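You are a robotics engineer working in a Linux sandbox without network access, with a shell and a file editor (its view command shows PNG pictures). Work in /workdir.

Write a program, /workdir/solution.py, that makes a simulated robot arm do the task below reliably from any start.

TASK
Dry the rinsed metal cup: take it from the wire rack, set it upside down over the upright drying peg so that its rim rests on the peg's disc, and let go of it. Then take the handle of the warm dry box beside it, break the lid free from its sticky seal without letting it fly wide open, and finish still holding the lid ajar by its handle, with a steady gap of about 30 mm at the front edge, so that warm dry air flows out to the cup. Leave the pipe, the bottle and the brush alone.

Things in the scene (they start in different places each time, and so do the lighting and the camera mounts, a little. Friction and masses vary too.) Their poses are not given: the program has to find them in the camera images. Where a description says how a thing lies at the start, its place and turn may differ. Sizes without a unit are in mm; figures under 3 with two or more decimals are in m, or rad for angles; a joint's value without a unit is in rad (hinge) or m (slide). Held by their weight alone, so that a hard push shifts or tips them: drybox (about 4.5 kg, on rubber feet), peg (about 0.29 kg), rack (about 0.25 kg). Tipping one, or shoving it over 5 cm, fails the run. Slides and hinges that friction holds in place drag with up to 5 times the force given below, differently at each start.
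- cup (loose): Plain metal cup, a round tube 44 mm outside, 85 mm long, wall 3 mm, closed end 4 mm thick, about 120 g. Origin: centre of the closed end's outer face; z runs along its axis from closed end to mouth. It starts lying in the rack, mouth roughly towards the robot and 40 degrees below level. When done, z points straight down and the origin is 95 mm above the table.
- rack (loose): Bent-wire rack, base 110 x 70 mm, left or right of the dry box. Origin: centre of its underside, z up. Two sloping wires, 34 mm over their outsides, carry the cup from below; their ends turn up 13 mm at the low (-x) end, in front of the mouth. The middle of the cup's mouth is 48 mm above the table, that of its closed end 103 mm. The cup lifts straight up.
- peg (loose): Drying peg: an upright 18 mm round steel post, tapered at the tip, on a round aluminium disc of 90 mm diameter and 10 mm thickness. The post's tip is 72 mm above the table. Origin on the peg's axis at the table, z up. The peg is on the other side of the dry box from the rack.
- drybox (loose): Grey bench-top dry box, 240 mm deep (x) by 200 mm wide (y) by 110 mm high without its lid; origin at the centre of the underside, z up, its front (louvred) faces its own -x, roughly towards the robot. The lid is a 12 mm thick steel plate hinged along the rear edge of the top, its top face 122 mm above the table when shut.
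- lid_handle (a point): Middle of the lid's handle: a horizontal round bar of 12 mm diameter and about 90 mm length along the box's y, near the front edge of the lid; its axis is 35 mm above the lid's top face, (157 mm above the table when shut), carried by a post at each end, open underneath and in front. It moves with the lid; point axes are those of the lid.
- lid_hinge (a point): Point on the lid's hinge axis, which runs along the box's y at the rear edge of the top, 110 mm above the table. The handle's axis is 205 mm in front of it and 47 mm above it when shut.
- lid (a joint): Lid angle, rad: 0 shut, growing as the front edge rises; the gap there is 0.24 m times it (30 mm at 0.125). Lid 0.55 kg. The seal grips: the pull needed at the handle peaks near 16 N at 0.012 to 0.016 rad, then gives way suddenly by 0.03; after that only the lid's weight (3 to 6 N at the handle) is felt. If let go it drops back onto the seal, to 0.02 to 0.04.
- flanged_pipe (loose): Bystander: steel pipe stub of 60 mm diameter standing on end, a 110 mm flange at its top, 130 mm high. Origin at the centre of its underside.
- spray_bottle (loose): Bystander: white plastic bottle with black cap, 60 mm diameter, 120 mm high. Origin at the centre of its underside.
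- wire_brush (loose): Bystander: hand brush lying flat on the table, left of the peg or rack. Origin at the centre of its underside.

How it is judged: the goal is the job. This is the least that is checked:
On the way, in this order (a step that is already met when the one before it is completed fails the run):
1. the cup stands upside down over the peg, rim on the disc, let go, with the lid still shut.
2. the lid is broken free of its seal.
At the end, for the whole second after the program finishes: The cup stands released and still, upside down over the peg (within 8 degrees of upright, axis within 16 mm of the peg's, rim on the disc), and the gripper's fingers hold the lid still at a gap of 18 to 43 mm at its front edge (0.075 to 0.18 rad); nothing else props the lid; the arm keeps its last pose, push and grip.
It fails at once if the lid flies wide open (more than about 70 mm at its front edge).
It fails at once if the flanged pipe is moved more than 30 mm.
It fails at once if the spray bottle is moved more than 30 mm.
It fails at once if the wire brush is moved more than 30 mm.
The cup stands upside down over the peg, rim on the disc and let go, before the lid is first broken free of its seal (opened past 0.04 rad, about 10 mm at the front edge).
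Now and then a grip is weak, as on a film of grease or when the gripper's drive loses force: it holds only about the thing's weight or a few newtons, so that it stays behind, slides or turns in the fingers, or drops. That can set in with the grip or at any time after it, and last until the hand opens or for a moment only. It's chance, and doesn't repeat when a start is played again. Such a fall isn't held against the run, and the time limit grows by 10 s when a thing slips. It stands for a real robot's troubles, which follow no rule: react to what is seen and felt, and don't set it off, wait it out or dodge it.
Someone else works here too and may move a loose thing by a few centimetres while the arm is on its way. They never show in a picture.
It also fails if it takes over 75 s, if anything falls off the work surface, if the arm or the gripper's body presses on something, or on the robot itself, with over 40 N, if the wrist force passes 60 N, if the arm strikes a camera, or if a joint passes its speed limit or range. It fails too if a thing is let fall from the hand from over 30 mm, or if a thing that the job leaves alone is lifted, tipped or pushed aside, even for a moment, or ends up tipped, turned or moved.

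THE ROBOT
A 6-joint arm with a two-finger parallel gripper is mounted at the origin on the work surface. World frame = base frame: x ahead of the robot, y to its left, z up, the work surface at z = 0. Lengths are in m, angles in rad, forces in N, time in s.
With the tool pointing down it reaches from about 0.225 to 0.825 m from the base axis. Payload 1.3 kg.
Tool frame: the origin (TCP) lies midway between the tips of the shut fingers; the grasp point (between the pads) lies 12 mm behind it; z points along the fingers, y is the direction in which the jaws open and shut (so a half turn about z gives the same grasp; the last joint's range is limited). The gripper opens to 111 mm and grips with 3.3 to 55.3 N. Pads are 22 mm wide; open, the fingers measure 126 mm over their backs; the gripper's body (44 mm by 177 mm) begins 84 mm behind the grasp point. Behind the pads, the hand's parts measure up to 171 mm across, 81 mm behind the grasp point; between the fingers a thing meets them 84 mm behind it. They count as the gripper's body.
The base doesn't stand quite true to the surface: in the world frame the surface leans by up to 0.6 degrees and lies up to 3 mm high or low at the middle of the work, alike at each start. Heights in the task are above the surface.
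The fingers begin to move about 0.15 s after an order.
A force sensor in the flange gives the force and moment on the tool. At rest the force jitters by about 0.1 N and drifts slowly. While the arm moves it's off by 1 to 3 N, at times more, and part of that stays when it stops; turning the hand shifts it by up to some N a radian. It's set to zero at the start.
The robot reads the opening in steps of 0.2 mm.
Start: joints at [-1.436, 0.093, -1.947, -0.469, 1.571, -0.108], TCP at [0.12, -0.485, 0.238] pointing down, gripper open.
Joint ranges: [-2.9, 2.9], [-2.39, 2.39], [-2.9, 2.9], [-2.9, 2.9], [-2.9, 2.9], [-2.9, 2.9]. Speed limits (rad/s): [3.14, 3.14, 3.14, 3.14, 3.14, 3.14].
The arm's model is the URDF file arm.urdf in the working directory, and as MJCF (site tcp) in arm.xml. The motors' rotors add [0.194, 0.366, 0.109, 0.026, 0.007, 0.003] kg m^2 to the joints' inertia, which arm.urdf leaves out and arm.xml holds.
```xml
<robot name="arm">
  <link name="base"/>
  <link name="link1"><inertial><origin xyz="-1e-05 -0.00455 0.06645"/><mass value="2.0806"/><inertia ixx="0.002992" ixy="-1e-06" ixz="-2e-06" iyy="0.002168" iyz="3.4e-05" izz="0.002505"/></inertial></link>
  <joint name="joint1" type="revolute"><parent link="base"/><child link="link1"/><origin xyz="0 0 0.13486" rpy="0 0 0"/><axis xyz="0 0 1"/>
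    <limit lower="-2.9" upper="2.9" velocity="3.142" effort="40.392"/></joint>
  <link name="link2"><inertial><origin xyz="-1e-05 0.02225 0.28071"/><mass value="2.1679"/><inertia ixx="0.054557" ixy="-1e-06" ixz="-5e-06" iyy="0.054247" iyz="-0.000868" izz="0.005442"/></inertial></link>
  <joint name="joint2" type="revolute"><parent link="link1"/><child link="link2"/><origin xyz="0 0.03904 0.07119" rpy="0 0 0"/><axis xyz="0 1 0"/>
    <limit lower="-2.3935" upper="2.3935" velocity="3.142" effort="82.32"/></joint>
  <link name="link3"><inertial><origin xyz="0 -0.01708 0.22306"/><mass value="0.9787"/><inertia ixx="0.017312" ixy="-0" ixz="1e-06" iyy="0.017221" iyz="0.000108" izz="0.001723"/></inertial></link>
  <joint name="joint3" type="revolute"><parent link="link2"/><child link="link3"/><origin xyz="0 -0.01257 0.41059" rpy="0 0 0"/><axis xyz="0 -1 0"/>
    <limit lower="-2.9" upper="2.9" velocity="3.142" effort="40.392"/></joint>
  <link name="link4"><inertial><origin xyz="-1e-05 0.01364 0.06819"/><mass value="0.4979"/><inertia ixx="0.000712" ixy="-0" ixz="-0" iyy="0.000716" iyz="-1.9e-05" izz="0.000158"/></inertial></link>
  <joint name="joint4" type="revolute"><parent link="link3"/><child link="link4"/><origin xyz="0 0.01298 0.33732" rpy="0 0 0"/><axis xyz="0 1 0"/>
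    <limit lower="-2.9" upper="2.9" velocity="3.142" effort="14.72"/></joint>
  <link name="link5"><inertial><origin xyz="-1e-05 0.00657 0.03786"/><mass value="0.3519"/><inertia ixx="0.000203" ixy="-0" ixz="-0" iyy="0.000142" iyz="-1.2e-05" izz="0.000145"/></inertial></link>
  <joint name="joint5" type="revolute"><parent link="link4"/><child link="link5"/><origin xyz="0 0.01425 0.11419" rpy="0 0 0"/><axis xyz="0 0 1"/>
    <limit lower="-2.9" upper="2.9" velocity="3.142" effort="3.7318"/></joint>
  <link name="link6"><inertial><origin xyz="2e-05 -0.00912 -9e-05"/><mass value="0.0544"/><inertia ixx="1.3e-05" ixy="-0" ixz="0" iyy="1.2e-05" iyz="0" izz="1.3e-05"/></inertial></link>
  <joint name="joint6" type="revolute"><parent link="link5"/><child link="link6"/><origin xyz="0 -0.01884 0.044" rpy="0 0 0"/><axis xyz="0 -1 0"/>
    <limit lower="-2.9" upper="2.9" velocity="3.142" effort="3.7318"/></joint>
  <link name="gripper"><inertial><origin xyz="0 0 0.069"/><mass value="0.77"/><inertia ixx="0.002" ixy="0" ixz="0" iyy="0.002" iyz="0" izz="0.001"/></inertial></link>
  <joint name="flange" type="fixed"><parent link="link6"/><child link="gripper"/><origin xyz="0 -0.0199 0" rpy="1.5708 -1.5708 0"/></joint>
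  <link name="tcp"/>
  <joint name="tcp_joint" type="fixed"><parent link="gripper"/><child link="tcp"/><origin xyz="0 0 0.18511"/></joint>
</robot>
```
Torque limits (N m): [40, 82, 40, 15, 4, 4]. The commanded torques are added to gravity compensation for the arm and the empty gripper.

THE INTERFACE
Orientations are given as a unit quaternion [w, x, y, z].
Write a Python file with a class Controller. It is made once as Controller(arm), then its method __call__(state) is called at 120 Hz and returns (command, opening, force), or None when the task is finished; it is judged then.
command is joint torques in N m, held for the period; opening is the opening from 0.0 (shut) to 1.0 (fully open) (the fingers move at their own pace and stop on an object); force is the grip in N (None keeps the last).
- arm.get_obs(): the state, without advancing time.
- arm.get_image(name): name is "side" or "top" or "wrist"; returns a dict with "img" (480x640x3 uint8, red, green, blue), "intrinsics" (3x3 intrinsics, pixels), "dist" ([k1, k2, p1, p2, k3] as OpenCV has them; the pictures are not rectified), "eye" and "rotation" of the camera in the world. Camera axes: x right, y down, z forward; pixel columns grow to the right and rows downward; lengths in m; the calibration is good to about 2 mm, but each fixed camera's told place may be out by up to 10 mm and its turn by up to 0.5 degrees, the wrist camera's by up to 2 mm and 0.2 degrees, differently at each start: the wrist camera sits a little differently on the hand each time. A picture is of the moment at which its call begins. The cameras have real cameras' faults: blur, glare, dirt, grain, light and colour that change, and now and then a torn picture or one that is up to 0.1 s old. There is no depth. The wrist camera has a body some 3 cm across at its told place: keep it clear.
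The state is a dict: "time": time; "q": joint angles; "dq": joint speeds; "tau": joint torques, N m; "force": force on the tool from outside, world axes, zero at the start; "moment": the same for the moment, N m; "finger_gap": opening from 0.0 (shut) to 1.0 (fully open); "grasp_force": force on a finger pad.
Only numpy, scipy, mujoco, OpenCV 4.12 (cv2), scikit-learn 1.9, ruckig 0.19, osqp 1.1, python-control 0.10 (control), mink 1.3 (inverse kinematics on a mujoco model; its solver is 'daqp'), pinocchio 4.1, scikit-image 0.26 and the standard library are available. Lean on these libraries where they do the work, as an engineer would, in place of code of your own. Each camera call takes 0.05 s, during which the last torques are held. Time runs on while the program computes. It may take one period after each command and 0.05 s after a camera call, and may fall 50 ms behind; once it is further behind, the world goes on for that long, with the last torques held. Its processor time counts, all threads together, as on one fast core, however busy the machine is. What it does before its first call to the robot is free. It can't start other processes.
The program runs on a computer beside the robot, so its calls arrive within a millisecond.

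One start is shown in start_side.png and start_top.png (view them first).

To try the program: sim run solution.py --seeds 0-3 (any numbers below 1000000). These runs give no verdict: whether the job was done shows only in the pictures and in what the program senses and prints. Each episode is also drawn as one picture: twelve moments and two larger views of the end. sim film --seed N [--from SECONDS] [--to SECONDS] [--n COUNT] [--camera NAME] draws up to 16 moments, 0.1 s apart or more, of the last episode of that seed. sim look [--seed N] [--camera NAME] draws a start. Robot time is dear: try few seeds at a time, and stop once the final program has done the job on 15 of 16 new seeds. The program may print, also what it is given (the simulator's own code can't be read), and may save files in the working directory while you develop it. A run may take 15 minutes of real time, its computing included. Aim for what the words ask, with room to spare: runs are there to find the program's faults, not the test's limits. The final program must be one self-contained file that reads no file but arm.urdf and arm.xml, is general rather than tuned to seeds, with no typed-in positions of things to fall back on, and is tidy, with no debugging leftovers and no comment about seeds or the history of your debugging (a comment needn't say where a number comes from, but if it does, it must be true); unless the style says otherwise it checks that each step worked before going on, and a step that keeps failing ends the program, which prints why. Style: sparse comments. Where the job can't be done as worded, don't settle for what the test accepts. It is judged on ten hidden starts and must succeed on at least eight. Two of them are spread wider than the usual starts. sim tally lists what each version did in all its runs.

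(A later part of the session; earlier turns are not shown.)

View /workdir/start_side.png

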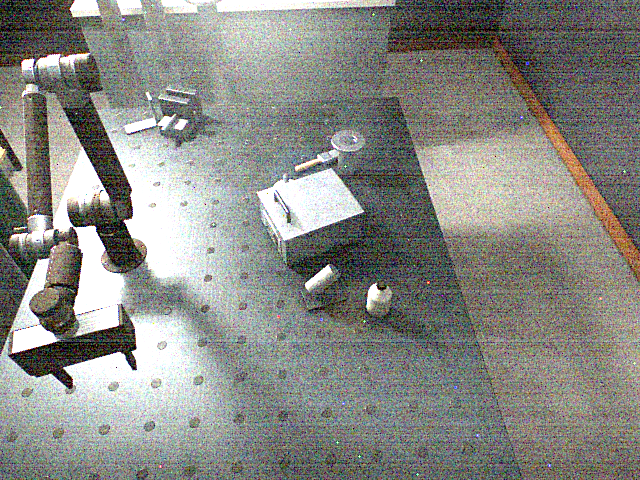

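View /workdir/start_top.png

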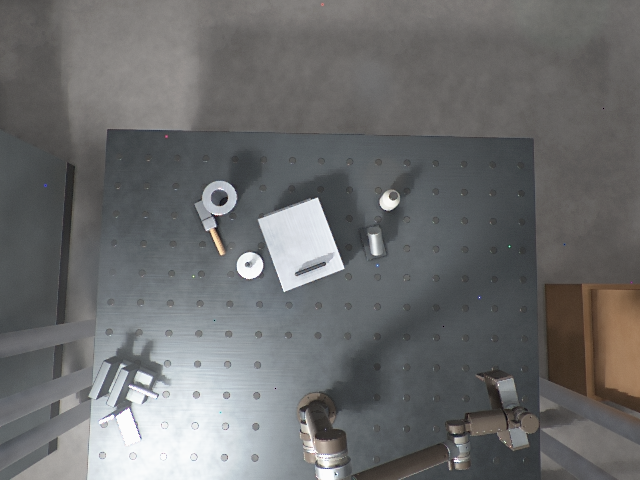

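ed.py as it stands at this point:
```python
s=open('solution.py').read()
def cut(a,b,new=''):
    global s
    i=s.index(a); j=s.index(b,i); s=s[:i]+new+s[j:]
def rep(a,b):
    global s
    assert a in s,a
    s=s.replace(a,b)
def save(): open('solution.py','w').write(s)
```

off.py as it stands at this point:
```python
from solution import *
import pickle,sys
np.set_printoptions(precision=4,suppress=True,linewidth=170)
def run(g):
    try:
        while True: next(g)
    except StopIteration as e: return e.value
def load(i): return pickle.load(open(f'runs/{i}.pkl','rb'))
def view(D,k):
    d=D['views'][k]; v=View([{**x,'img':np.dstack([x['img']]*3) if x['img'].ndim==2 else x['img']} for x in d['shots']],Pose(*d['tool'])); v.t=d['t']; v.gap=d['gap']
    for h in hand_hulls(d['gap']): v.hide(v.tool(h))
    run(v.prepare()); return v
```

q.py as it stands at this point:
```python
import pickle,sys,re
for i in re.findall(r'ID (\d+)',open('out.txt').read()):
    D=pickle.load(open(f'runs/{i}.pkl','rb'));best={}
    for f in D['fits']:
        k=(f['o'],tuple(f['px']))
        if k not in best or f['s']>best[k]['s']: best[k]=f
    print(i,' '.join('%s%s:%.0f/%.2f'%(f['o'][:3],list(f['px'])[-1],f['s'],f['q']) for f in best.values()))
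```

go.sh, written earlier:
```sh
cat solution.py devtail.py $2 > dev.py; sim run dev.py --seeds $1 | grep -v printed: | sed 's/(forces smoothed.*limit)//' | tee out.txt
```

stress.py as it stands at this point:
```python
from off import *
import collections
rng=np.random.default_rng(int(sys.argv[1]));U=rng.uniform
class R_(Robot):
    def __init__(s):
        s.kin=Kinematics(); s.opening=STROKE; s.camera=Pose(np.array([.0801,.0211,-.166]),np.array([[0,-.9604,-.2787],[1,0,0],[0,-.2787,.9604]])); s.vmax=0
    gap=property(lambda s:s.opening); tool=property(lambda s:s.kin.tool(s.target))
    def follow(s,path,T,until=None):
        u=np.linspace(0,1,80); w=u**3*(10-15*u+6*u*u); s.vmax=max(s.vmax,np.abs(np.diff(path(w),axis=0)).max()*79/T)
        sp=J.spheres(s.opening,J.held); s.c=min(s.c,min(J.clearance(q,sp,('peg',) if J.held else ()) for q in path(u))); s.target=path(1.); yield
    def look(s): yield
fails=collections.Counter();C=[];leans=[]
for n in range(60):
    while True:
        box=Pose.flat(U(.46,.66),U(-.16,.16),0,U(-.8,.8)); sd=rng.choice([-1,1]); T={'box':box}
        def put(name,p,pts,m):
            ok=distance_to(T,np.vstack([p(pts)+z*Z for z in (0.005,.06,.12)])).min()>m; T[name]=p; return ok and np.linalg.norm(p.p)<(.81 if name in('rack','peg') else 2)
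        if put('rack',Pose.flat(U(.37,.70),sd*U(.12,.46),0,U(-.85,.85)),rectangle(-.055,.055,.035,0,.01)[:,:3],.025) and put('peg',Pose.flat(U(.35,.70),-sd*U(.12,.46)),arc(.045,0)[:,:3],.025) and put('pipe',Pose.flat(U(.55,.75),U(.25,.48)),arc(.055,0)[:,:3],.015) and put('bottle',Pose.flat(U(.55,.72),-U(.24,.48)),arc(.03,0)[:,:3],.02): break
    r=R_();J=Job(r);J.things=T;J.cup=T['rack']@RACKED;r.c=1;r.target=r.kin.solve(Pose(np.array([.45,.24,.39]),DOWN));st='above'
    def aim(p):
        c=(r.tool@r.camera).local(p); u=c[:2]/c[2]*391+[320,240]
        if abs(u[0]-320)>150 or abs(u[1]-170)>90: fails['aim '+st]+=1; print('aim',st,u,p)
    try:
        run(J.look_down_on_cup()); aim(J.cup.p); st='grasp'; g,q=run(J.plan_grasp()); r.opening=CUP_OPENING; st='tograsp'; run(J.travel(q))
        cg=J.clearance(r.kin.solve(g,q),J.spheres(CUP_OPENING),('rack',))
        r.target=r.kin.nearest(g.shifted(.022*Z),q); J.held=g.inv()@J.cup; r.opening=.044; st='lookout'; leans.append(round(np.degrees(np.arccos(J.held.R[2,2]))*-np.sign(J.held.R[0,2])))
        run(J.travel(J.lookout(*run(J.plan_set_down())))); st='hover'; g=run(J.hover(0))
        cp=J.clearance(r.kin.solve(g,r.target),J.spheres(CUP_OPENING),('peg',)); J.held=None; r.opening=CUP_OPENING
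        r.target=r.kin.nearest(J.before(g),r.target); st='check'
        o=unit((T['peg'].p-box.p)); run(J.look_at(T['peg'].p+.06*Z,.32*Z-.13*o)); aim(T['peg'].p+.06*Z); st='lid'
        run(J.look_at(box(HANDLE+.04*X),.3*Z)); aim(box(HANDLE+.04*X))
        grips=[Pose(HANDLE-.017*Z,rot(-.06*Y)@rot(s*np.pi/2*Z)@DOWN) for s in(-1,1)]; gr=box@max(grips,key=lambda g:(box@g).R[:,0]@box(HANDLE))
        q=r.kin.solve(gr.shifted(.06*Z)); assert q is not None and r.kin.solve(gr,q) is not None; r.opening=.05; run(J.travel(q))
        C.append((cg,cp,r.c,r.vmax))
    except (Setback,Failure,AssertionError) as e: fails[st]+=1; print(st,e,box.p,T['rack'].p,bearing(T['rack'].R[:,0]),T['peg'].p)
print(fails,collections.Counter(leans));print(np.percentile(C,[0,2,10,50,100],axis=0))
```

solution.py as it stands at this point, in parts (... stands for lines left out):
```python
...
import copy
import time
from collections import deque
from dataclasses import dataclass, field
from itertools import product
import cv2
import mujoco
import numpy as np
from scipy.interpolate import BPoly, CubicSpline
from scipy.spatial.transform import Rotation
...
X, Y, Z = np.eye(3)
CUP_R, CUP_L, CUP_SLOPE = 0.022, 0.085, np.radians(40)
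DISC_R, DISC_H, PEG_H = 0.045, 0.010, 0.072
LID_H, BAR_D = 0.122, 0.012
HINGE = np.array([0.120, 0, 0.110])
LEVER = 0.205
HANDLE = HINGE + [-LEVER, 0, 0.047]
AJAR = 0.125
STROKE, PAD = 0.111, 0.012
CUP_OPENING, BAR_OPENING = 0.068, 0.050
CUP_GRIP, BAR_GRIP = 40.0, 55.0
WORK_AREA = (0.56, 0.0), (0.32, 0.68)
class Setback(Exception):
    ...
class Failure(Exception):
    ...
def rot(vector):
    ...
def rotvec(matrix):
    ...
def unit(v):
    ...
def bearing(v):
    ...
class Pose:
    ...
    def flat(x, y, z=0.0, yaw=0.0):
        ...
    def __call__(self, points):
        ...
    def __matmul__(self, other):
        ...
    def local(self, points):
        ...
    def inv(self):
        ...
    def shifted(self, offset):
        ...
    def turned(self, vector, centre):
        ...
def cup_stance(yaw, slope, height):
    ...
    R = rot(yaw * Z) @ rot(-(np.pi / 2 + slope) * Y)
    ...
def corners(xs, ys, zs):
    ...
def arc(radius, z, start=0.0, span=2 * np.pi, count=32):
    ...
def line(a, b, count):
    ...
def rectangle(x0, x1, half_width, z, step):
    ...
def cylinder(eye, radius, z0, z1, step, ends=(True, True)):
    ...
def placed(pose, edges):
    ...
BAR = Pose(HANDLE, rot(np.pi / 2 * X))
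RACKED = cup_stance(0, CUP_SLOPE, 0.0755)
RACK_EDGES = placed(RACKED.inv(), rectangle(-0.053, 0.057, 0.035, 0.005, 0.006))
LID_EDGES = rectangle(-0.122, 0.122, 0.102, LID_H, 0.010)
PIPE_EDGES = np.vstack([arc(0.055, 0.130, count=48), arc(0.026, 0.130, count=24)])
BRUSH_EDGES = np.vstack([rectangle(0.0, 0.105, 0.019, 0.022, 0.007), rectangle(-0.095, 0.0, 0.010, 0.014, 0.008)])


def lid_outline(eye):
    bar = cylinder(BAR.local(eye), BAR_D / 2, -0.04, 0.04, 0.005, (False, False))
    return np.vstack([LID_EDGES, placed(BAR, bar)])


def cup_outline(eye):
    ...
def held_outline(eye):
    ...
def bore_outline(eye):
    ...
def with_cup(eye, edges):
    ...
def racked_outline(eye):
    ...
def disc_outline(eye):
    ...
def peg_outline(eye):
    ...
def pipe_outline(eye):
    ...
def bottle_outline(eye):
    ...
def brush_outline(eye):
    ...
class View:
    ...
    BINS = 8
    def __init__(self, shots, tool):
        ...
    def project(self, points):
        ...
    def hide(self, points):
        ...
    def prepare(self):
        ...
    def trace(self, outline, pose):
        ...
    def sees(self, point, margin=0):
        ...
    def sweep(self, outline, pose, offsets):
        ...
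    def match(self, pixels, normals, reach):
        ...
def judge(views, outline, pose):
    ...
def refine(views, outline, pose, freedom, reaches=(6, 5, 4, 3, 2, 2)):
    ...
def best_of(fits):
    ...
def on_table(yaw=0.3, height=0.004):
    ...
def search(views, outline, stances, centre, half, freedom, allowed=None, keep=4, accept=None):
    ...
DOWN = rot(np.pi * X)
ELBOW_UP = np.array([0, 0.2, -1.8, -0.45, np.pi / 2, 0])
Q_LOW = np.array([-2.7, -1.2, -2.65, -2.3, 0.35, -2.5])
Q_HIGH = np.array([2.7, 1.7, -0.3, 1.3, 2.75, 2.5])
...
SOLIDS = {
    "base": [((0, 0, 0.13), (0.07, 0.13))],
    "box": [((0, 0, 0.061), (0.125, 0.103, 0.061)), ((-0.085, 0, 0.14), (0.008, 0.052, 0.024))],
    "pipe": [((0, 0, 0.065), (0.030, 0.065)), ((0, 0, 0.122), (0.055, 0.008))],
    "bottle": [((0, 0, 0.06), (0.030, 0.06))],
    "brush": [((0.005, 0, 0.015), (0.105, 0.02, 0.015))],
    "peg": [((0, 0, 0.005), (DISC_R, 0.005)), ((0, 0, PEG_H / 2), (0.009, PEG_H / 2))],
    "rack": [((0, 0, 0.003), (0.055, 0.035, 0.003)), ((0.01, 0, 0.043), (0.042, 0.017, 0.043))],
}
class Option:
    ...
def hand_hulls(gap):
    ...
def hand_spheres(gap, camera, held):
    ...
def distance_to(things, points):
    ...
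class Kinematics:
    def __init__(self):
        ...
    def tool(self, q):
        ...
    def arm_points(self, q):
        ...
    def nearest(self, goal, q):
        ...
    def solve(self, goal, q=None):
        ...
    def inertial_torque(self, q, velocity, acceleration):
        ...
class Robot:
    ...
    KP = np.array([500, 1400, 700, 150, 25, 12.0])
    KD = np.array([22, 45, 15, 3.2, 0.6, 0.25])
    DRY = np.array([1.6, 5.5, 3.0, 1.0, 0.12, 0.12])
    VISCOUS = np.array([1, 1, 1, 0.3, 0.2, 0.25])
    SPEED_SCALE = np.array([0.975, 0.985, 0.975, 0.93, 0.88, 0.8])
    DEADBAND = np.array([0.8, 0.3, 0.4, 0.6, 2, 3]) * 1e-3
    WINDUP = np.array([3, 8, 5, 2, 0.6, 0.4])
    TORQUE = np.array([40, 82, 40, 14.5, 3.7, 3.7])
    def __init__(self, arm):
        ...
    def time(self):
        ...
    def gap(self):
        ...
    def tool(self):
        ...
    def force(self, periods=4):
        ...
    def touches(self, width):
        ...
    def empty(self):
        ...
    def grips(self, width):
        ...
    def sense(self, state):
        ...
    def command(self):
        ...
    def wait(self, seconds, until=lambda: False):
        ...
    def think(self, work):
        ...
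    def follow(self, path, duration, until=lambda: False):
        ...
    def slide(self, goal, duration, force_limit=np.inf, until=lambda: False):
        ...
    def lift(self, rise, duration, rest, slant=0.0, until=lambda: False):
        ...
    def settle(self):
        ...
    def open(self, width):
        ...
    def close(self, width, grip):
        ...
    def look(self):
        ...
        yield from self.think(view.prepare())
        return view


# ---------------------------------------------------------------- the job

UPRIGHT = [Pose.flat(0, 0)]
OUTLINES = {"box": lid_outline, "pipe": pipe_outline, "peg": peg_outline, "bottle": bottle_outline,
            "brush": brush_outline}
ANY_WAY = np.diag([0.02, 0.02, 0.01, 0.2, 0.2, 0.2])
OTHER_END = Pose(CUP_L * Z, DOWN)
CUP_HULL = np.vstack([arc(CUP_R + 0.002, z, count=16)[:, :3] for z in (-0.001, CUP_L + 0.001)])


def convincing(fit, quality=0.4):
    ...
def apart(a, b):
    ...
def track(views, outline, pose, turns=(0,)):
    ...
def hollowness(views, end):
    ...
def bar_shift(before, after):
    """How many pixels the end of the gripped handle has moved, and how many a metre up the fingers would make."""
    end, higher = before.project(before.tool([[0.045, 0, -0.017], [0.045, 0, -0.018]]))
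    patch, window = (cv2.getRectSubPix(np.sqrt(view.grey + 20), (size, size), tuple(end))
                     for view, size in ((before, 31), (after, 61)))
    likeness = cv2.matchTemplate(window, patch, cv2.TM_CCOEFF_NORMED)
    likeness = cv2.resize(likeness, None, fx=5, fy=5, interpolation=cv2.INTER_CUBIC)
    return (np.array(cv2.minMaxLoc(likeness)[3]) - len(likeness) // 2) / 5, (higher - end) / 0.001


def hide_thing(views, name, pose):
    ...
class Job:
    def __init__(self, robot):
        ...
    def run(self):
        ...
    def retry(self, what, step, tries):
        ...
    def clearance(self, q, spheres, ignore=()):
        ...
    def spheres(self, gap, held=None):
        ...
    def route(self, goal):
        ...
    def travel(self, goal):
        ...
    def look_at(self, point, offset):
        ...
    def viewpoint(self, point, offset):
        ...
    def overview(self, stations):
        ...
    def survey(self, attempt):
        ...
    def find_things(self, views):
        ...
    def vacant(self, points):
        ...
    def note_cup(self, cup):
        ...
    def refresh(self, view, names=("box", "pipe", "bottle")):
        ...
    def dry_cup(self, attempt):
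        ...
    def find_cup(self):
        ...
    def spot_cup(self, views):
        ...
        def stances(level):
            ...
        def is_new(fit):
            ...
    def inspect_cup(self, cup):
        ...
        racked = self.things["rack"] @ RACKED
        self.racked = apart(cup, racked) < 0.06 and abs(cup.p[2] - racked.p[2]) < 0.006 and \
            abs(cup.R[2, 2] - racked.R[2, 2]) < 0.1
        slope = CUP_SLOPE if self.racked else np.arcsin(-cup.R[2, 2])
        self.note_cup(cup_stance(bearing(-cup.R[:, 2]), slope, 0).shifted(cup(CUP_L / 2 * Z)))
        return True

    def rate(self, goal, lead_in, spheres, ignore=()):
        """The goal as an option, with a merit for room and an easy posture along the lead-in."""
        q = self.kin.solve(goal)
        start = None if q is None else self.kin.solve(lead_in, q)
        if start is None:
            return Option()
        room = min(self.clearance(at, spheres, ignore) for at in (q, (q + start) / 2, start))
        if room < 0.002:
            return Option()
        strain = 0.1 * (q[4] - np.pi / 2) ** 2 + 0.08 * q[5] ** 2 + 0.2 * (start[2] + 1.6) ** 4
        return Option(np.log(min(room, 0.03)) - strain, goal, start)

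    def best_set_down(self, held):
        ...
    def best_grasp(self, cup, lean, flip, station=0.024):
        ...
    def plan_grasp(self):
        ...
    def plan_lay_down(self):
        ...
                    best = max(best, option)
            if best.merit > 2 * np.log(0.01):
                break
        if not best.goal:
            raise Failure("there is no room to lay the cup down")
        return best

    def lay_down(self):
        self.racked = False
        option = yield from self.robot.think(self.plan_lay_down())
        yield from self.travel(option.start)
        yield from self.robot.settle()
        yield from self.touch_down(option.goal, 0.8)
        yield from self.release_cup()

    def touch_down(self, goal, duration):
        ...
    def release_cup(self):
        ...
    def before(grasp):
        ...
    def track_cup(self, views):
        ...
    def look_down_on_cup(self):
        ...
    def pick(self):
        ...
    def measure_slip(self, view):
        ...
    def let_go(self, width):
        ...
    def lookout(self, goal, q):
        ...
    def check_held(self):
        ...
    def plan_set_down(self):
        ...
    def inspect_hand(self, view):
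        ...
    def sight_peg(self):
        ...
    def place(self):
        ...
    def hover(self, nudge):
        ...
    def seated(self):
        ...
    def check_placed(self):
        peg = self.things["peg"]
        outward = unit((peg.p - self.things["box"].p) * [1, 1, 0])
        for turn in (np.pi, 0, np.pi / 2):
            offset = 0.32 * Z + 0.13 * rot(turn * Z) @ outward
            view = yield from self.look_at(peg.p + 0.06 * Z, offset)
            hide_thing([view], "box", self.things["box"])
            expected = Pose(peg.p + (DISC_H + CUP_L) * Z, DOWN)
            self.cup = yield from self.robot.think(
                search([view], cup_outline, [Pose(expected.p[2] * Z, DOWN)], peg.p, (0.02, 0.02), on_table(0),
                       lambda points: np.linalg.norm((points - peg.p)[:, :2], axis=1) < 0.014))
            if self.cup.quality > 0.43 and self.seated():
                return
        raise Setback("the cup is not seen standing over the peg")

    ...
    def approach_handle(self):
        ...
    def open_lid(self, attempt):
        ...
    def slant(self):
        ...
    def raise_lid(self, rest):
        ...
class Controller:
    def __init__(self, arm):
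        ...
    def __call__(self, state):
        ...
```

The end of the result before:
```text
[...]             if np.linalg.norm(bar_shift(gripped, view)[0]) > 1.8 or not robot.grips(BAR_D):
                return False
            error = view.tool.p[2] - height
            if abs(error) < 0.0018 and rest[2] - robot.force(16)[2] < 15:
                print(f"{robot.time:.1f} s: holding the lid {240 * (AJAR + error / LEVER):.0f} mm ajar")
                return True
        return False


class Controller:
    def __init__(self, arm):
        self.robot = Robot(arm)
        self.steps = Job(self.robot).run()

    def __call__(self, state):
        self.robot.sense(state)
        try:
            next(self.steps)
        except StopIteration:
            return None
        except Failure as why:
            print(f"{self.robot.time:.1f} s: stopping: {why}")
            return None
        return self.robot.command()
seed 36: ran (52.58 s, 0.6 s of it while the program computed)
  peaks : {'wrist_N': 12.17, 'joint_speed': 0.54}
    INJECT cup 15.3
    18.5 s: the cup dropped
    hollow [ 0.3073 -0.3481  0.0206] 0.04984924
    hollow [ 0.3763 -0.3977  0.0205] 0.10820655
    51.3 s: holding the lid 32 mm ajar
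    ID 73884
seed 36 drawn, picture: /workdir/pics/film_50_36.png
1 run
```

```bash
cd /workdir; python - <<'E'
from ed import *
rep('"bottle": bottle_outline,\n            "brush": brush_outline}','"bottle": bottle_outline}')
rep("    def rate(self","    # ---- choosing poses for the hand\n\n    def rate(self")
rep("    def lay_down(self","    # ---- handling the cup\n\n    def lay_down(self")
rep('''            expected = Pose(peg.p + (DISC_H + CUP_L) * Z, DOWN)
''','')
rep("        for turn in (np.pi, 0, np.pi / 2):","        standing = Pose((peg.p[2] + DISC_H + CUP_L) * Z, DOWN)\n        for turn in (np.pi, 0, np.pi / 2):")
rep("[Pose(expected.p[2] * Z, DOWN)]","[standing]")
rep('"""How many pixels the end of the gripped handle has moved, and how many a metre up the fingers would make."""','"""The shift of the gripped handle\'s end in pixels, and the pixels per metre of sliding up the fingers."""')
save()
E
python -m pyflakes solution.py; OPENBLAS_NUM_THREADS=1 python stress.py 4; python - <<'E'
from off import *
k=Kinematics()
S=[(-0.55,0.49),(0,0.47),(-0.9,0.3),(0,0.3),(.9,.3),(-0.95,0.55),(-0.3,0.65),(0.3,0.65),(0.95,0.55)]+[x for s,r in [(0.48,0.48),(0.55,0.58),(0.7,0.38)] for x in ((-s,r+.01),(s,r+.03))]
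print([k.solve(Pose(rot(a*Z)@[r,0,.39],rot(.6*a*Z)@rot(-.22*Y)@DOWN)) is not None for a,r in S])
for i in (14129,59944,90094,92670,65565,73884):
    D=load(i); f=[f for f in D['fits'] if f['o']=='lid_outline' and len(f['px'])==2][-1]; box=Pose(f['p'],f['R']); v=view(D,len(D['views'])-1);G=[]
    for a in np.arange(.04,.2,.02):
        l=box.turned(a*box.R[:,1],box(HINGE)); G+=[l,l.shifted((v.tool(-.017*Z)-l(HANDLE))*[1,1,0])]
    l=best_of([run(refine([v],lid_outline,g,np.diag([.004,.004,.004,.01,.05,.02]),(12,10,8,6,4,3,2,2))) for g in G])
    print(i,'q %.2f gap by handle height %.0f, by tilt %.0f'%(l.quality,(l(HANDLE)-box(HANDLE))[2]/.205*240,240*rotvec(box.R.T@l.R)[1]),'hinge',1e3*(box.local(l(HINGE))-HINGE).round(4))
E
sim run solution.py --seeds 1000-1007 | grep -v printed: | sed 's/(forces smoothed.*limit)//' | tee f1.txt
```

```text
lookout found no clear way for the arm [0.5545 0.0201 0.    ] [0.6535 0.4181 0.    ] 0.5292643611002138 [ 0.5967 -0.2013  0.    ]
Counter({'lookout': 1}) Counter({40: 33, 32: 23, 47: 3, 17: 1})
[[ 0.0223  0.0277 -0.014   1.6303]
 [ 0.0266  0.0294 -0.0138  1.6303]
 [ 0.0304  0.0319 -0.0131  1.6303]
 [ 0.0548  0.0561 -0.0124  1.6305]
 [ 0.1138  0.09   -0.0106  1.6601]]
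[True, True, True, True, True, True, True, True, True, True, True, True, True, True, True]
14129 q 0.85 gap by handle height 31, by tilt 33 hinge [ 0.6 -1.4 -1.8]
59944 q 0.85 gap by handle height 30, by tilt 31 hinge [ 0.   0.4 -0.2]
90094 q 0.78 gap by handle height 28, by tilt 30 hinge [ 0.7  0.7 -1.3]
92670 q 0.85 gap by handle height 30, by tilt 32 hinge [ 0.3  0.5 -1.2]
65565 q 0.87 gap by handle height 29, by tilt 30 hinge [ 0.  -0.8 -0.4]
73884 q 0.85 gap by handle height 32, by tilt 32 hinge [-0.2 -0.1  0.7]
seed 1000: ran (39.2 s, 0.05 s of it while the program computed)
  peaks : {'wrist_N': 11.47, 'joint_speed': 0.54}; upsets: ['peg was moved 30 mm at 16.6 s']
    20.5 s: the peg has been moved
    37.9 s: holding the lid 31 mm ajar
seed 1001: ran (36.03 s)
  peaks : {'wrist_N': 11.81, 'joint_speed': 0.55}; upsets: ['peg was moved 31 mm at 17.0 s']
    17.9 s: the peg has been moved
    34.7 s: holding the lid 31 mm ajar
seed 1002: ran (34.88 s, 0.2 s of it while the program computed)
  peaks : {'wrist_N': 12.78, 'joint_speed': 0.55}
    33.6 s: holding the lid 31 mm ajar
seed 1003: ran (40.93 s, 0.15 s of it while the program computed)
  peaks : {'wrist_N': 11.65, 'joint_speed': 0.56}; upsets: ['peg was moved 34 mm at 16.7 s']
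    18.6 s: the peg has been moved
    39.6 s: holding the lid 31 mm ajar
seed 1004: ran (39.24 s, 0.2 s of it while the program computed)
  peaks : {'wrist_N': 11.81, 'joint_speed': 0.54}; upsets: ['peg was moved 32 mm at 16.7 s']
    20.3 s: the cup has slid in the fingers
    20.3 s: the peg has been moved
    37.9 s: holding the lid 30 mm ajar
seed 1005: ran (37.32 s, 0.25 s of it while the program computed)
  peaks : {'wrist_N': 12.53, 'joint_speed': 0.54}
    36.0 s: holding the lid 31 mm ajar
seed 1006: ran (38.98 s, 0.15 s of it while the program computed)
  peaks : {'wrist_N': 12.42, 'joint_speed': 0.56}; upsets: ['peg was moved 27 mm at 17.0 s']
    18.3 s: the peg has been moved
    37.7 s: holding the lid 30 mm ajar
seed 1007: ran (36.68 s, 0.2 s of it while the program computed)
  peaks : {'wrist_N': 10.92, 'joint_speed': 0.56}; upsets: ['peg was moved 19 mm at 16.1 s']
    18.0 s: the peg has been moved
    35.4 s: holding the lid 30 mm ajar
seed 1000 drawn, picture: /workdir/pics/film_58_1000.png
seed 1001 drawn, picture: /workdir/pics/film_58_1001.png
seed 1002 drawn, picture: /workdir/pics/film_58_1002.png
seed 1003 drawn, picture: /workdir/pics/film_58_1003.png
seed 1004 drawn, picture: /workdir/pics/film_58_1004.png
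seed 1005 drawn, picture: /workdir/pics/film_58_1005.png
seed 1006 drawn, picture: /workdir/pics/film_58_1006.png
seed 1007 drawn, picture: /workdir/pics/film_58_1007.png
8 run
```

```bash
cd /workdir; sed "s/except (Setback,Failure,AssertionError) as e: fails/except (Setback,Failure,AssertionError) as e: print(r.target,T['pipe'].p,J.held.R[2,2],[(r.kin.nearest(r.tool.shifted(h*Z),r.target),r.kin.tool(r.kin.nearest(r.tool.shifted(h*Z),r.target)).p) for h in (0,.1,.2,.3)]); fails/" stress.py > st2.py; OPENBLAS_NUM_THREADS=1 python st2.py 4 | head -3; bash go.sh 1003-1004; python q.py; python show.py $(grep -oP 'ID \K\d+' out.txt | tail -1) 5 8 | tail -n +11
```

View /workdir/m.png

```text
[ 0.5026  1.0956 -0.5845  0.196   1.5628 -0.0255] [0.6544 0.257  0.    ] 0.8433914458132834 [(array([ 0.5026,  1.0956, -0.5845,  0.196 ,  1.5628, -0.0255]), array([0.6621, 0.4231, 0.096 ])), (array([ 0.5025,  1.1226, -0.3   ,  0.5253,  1.5628, -0.0255]), array([0.6483, 0.4155, 0.1674])), (array([ 0.5024,  1.3155, -0.3   ,  1.3   ,  1.5627, -0.0256]), array([0.4584, 0.3111, 0.0903])), (array([ 0.5023,  1.3034, -0.3   ,  1.3   ,  1.5627, -0.0257]), array([0.4597, 0.3117, 0.097 ]))]
lookout found no clear way for the arm [0.5545 0.0201 0.    ] [0.6535 0.4181 0.    ] 0.5292643611002138 [ 0.5967 -0.2013  0.    ]
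Counter({'lookout': 1}) Counter({40: 33, 32: 23, 47: 3, 17: 1})
seed 1003: ran (41.43 s)
  peaks : {'wrist_N': 12.02, 'joint_speed': 0.56}; upsets: ['peg was moved 34 mm at 17.0 s']
    18.9 s: the peg has been moved
    40.1 s: holding the lid 31 mm ajar
    ID 21155
seed 1004: ran (40.01 s)
  peaks : {'wrist_N': 12.23, 'joint_speed': 0.54}; upsets: ['peg was moved 32 mm at 17.2 s']
    20.8 s: the cup has slid in the fingers
    20.8 s: the peg has been moved
    38.7 s: holding the lid 30 mm ajar
    ID 56944
seed 1003 drawn, picture: /workdir/pics/film_60_1003.png
seed 1004 drawn, picture: /workdir/pics/film_60_1004.png
2 run
21155 lid1:86/0.93 lid2:200/0.92 pip2:99/0.89 peg2:88/0.83 bot2:58/0.64 bru2:34/0.66 rac2:69/0.51 rac3:59/0.67 pip3:9/0.68 rac4:46/0.67 rac4:88/0.61 hel5:15/0.57 hel6:15/0.57 hel7:20/0.71 peg7:29/0.81 lid7:22/0.79 bot7:34/0.65 hel8:23/0.77 dis8:7/0.63 cup9:28/0.65 lid10:73/0.93 lid11:56/0.86 lid11:129/0.92
56944 lid1:89/0.93 lid2:218/0.91 pip2:50/0.84 peg2:62/0.73 bot2:65/0.75 bru2:26/0.65 rac2:123/0.70 rac3:66/0.73 lid3:20/0.79 rac4:55/0.77 rac4:120/0.76 hel5:30/0.74 hel6:30/0.73 hel7:21/0.69 peg7:4/0.51 hel8:18/0.47 peg8:43/0.83 lid8:14/0.70 pip8:12/0.73 hel9:26/0.68 dis9:7/0.62 cup10:10/0.55 lid11:62/0.86 lid12:54/0.86 lid12:112/0.86
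12.1 refine racked_outline [3, 4] [ 0.5139 -0.2988  0.104 ] [-0.5914  0.4869 -0.6428] yaw -0.689 s 120 q 0.76
13.9 refine held_outline [5] [ 0.5141 -0.2986  0.1022] [-0.5983  0.4926 -0.632 ] yaw -0.689 s 30 q 0.74
14.9 refine held_outline [6] [ 0.5121 -0.2984  0.127 ] [-0.6031  0.4924 -0.6276] yaw -0.688 s 30 q 0.73
18.7 refine held_outline [7] [0.4793 0.2618 0.2009] [ 0.0028  0.0005 -1.    ] yaw 0.520 s 21 q 0.69
18.7 track peg_outline [7] [0.5221 0.2957 0.0027] [0. 0. 1.] yaw -0.000 s 4 q 0.51
20.7 refine held_outline [8] [0.4979 0.2996 0.2574] [-0.4942 -0.2745 -0.8249] yaw 0.508 s 18 q 0.47
20.8 track peg_outline [8] [0.523 0.296 0.003] [0. 0. 1.] yaw -0.000 s 43 q 0.83
20.8 track lid_outline [8] [0.5899 0.0072 0.0024] [0. 0. 1.] yaw -0.100 s 14 q 0.70
20.8 track pipe_outline [8] [ 0.7348  0.2504 -0.0012] [0. 0. 1.] yaw -0.000 s 12 q 0.73
22.7 refine held_outline [9] [0.5229 0.2966 0.1845] [ 0.008  0.003 -1.   ] yaw 0.263 s 26 q 0.68
22.7 track disc_outline [9] [0.5219 0.2955 0.003 ] [0. 0. 1.] yaw -0.000 s 7 q 0.62
27.6 search cup_outline [10] [0.5253 0.2958 0.0978] [ 0. -0. -1.] yaw -3.142 s 10 q 0.55
29.1 track lid_outline [11] [ 0.5574 -0.0708  0.003 ] [0. 0. 1.] yaw -0.107 s 62 q 0.86
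31.3 track lid_outline [12] [ 0.5578 -0.0699  0.0024] [0. 0. 1.] yaw -0.107 s 54 q 0.86
31.3 refine lid_outline [11, 12] [ 0.5576 -0.0702  0.0035] [0. 0. 1.] yaw -0.107 s 112 q 0.86
```

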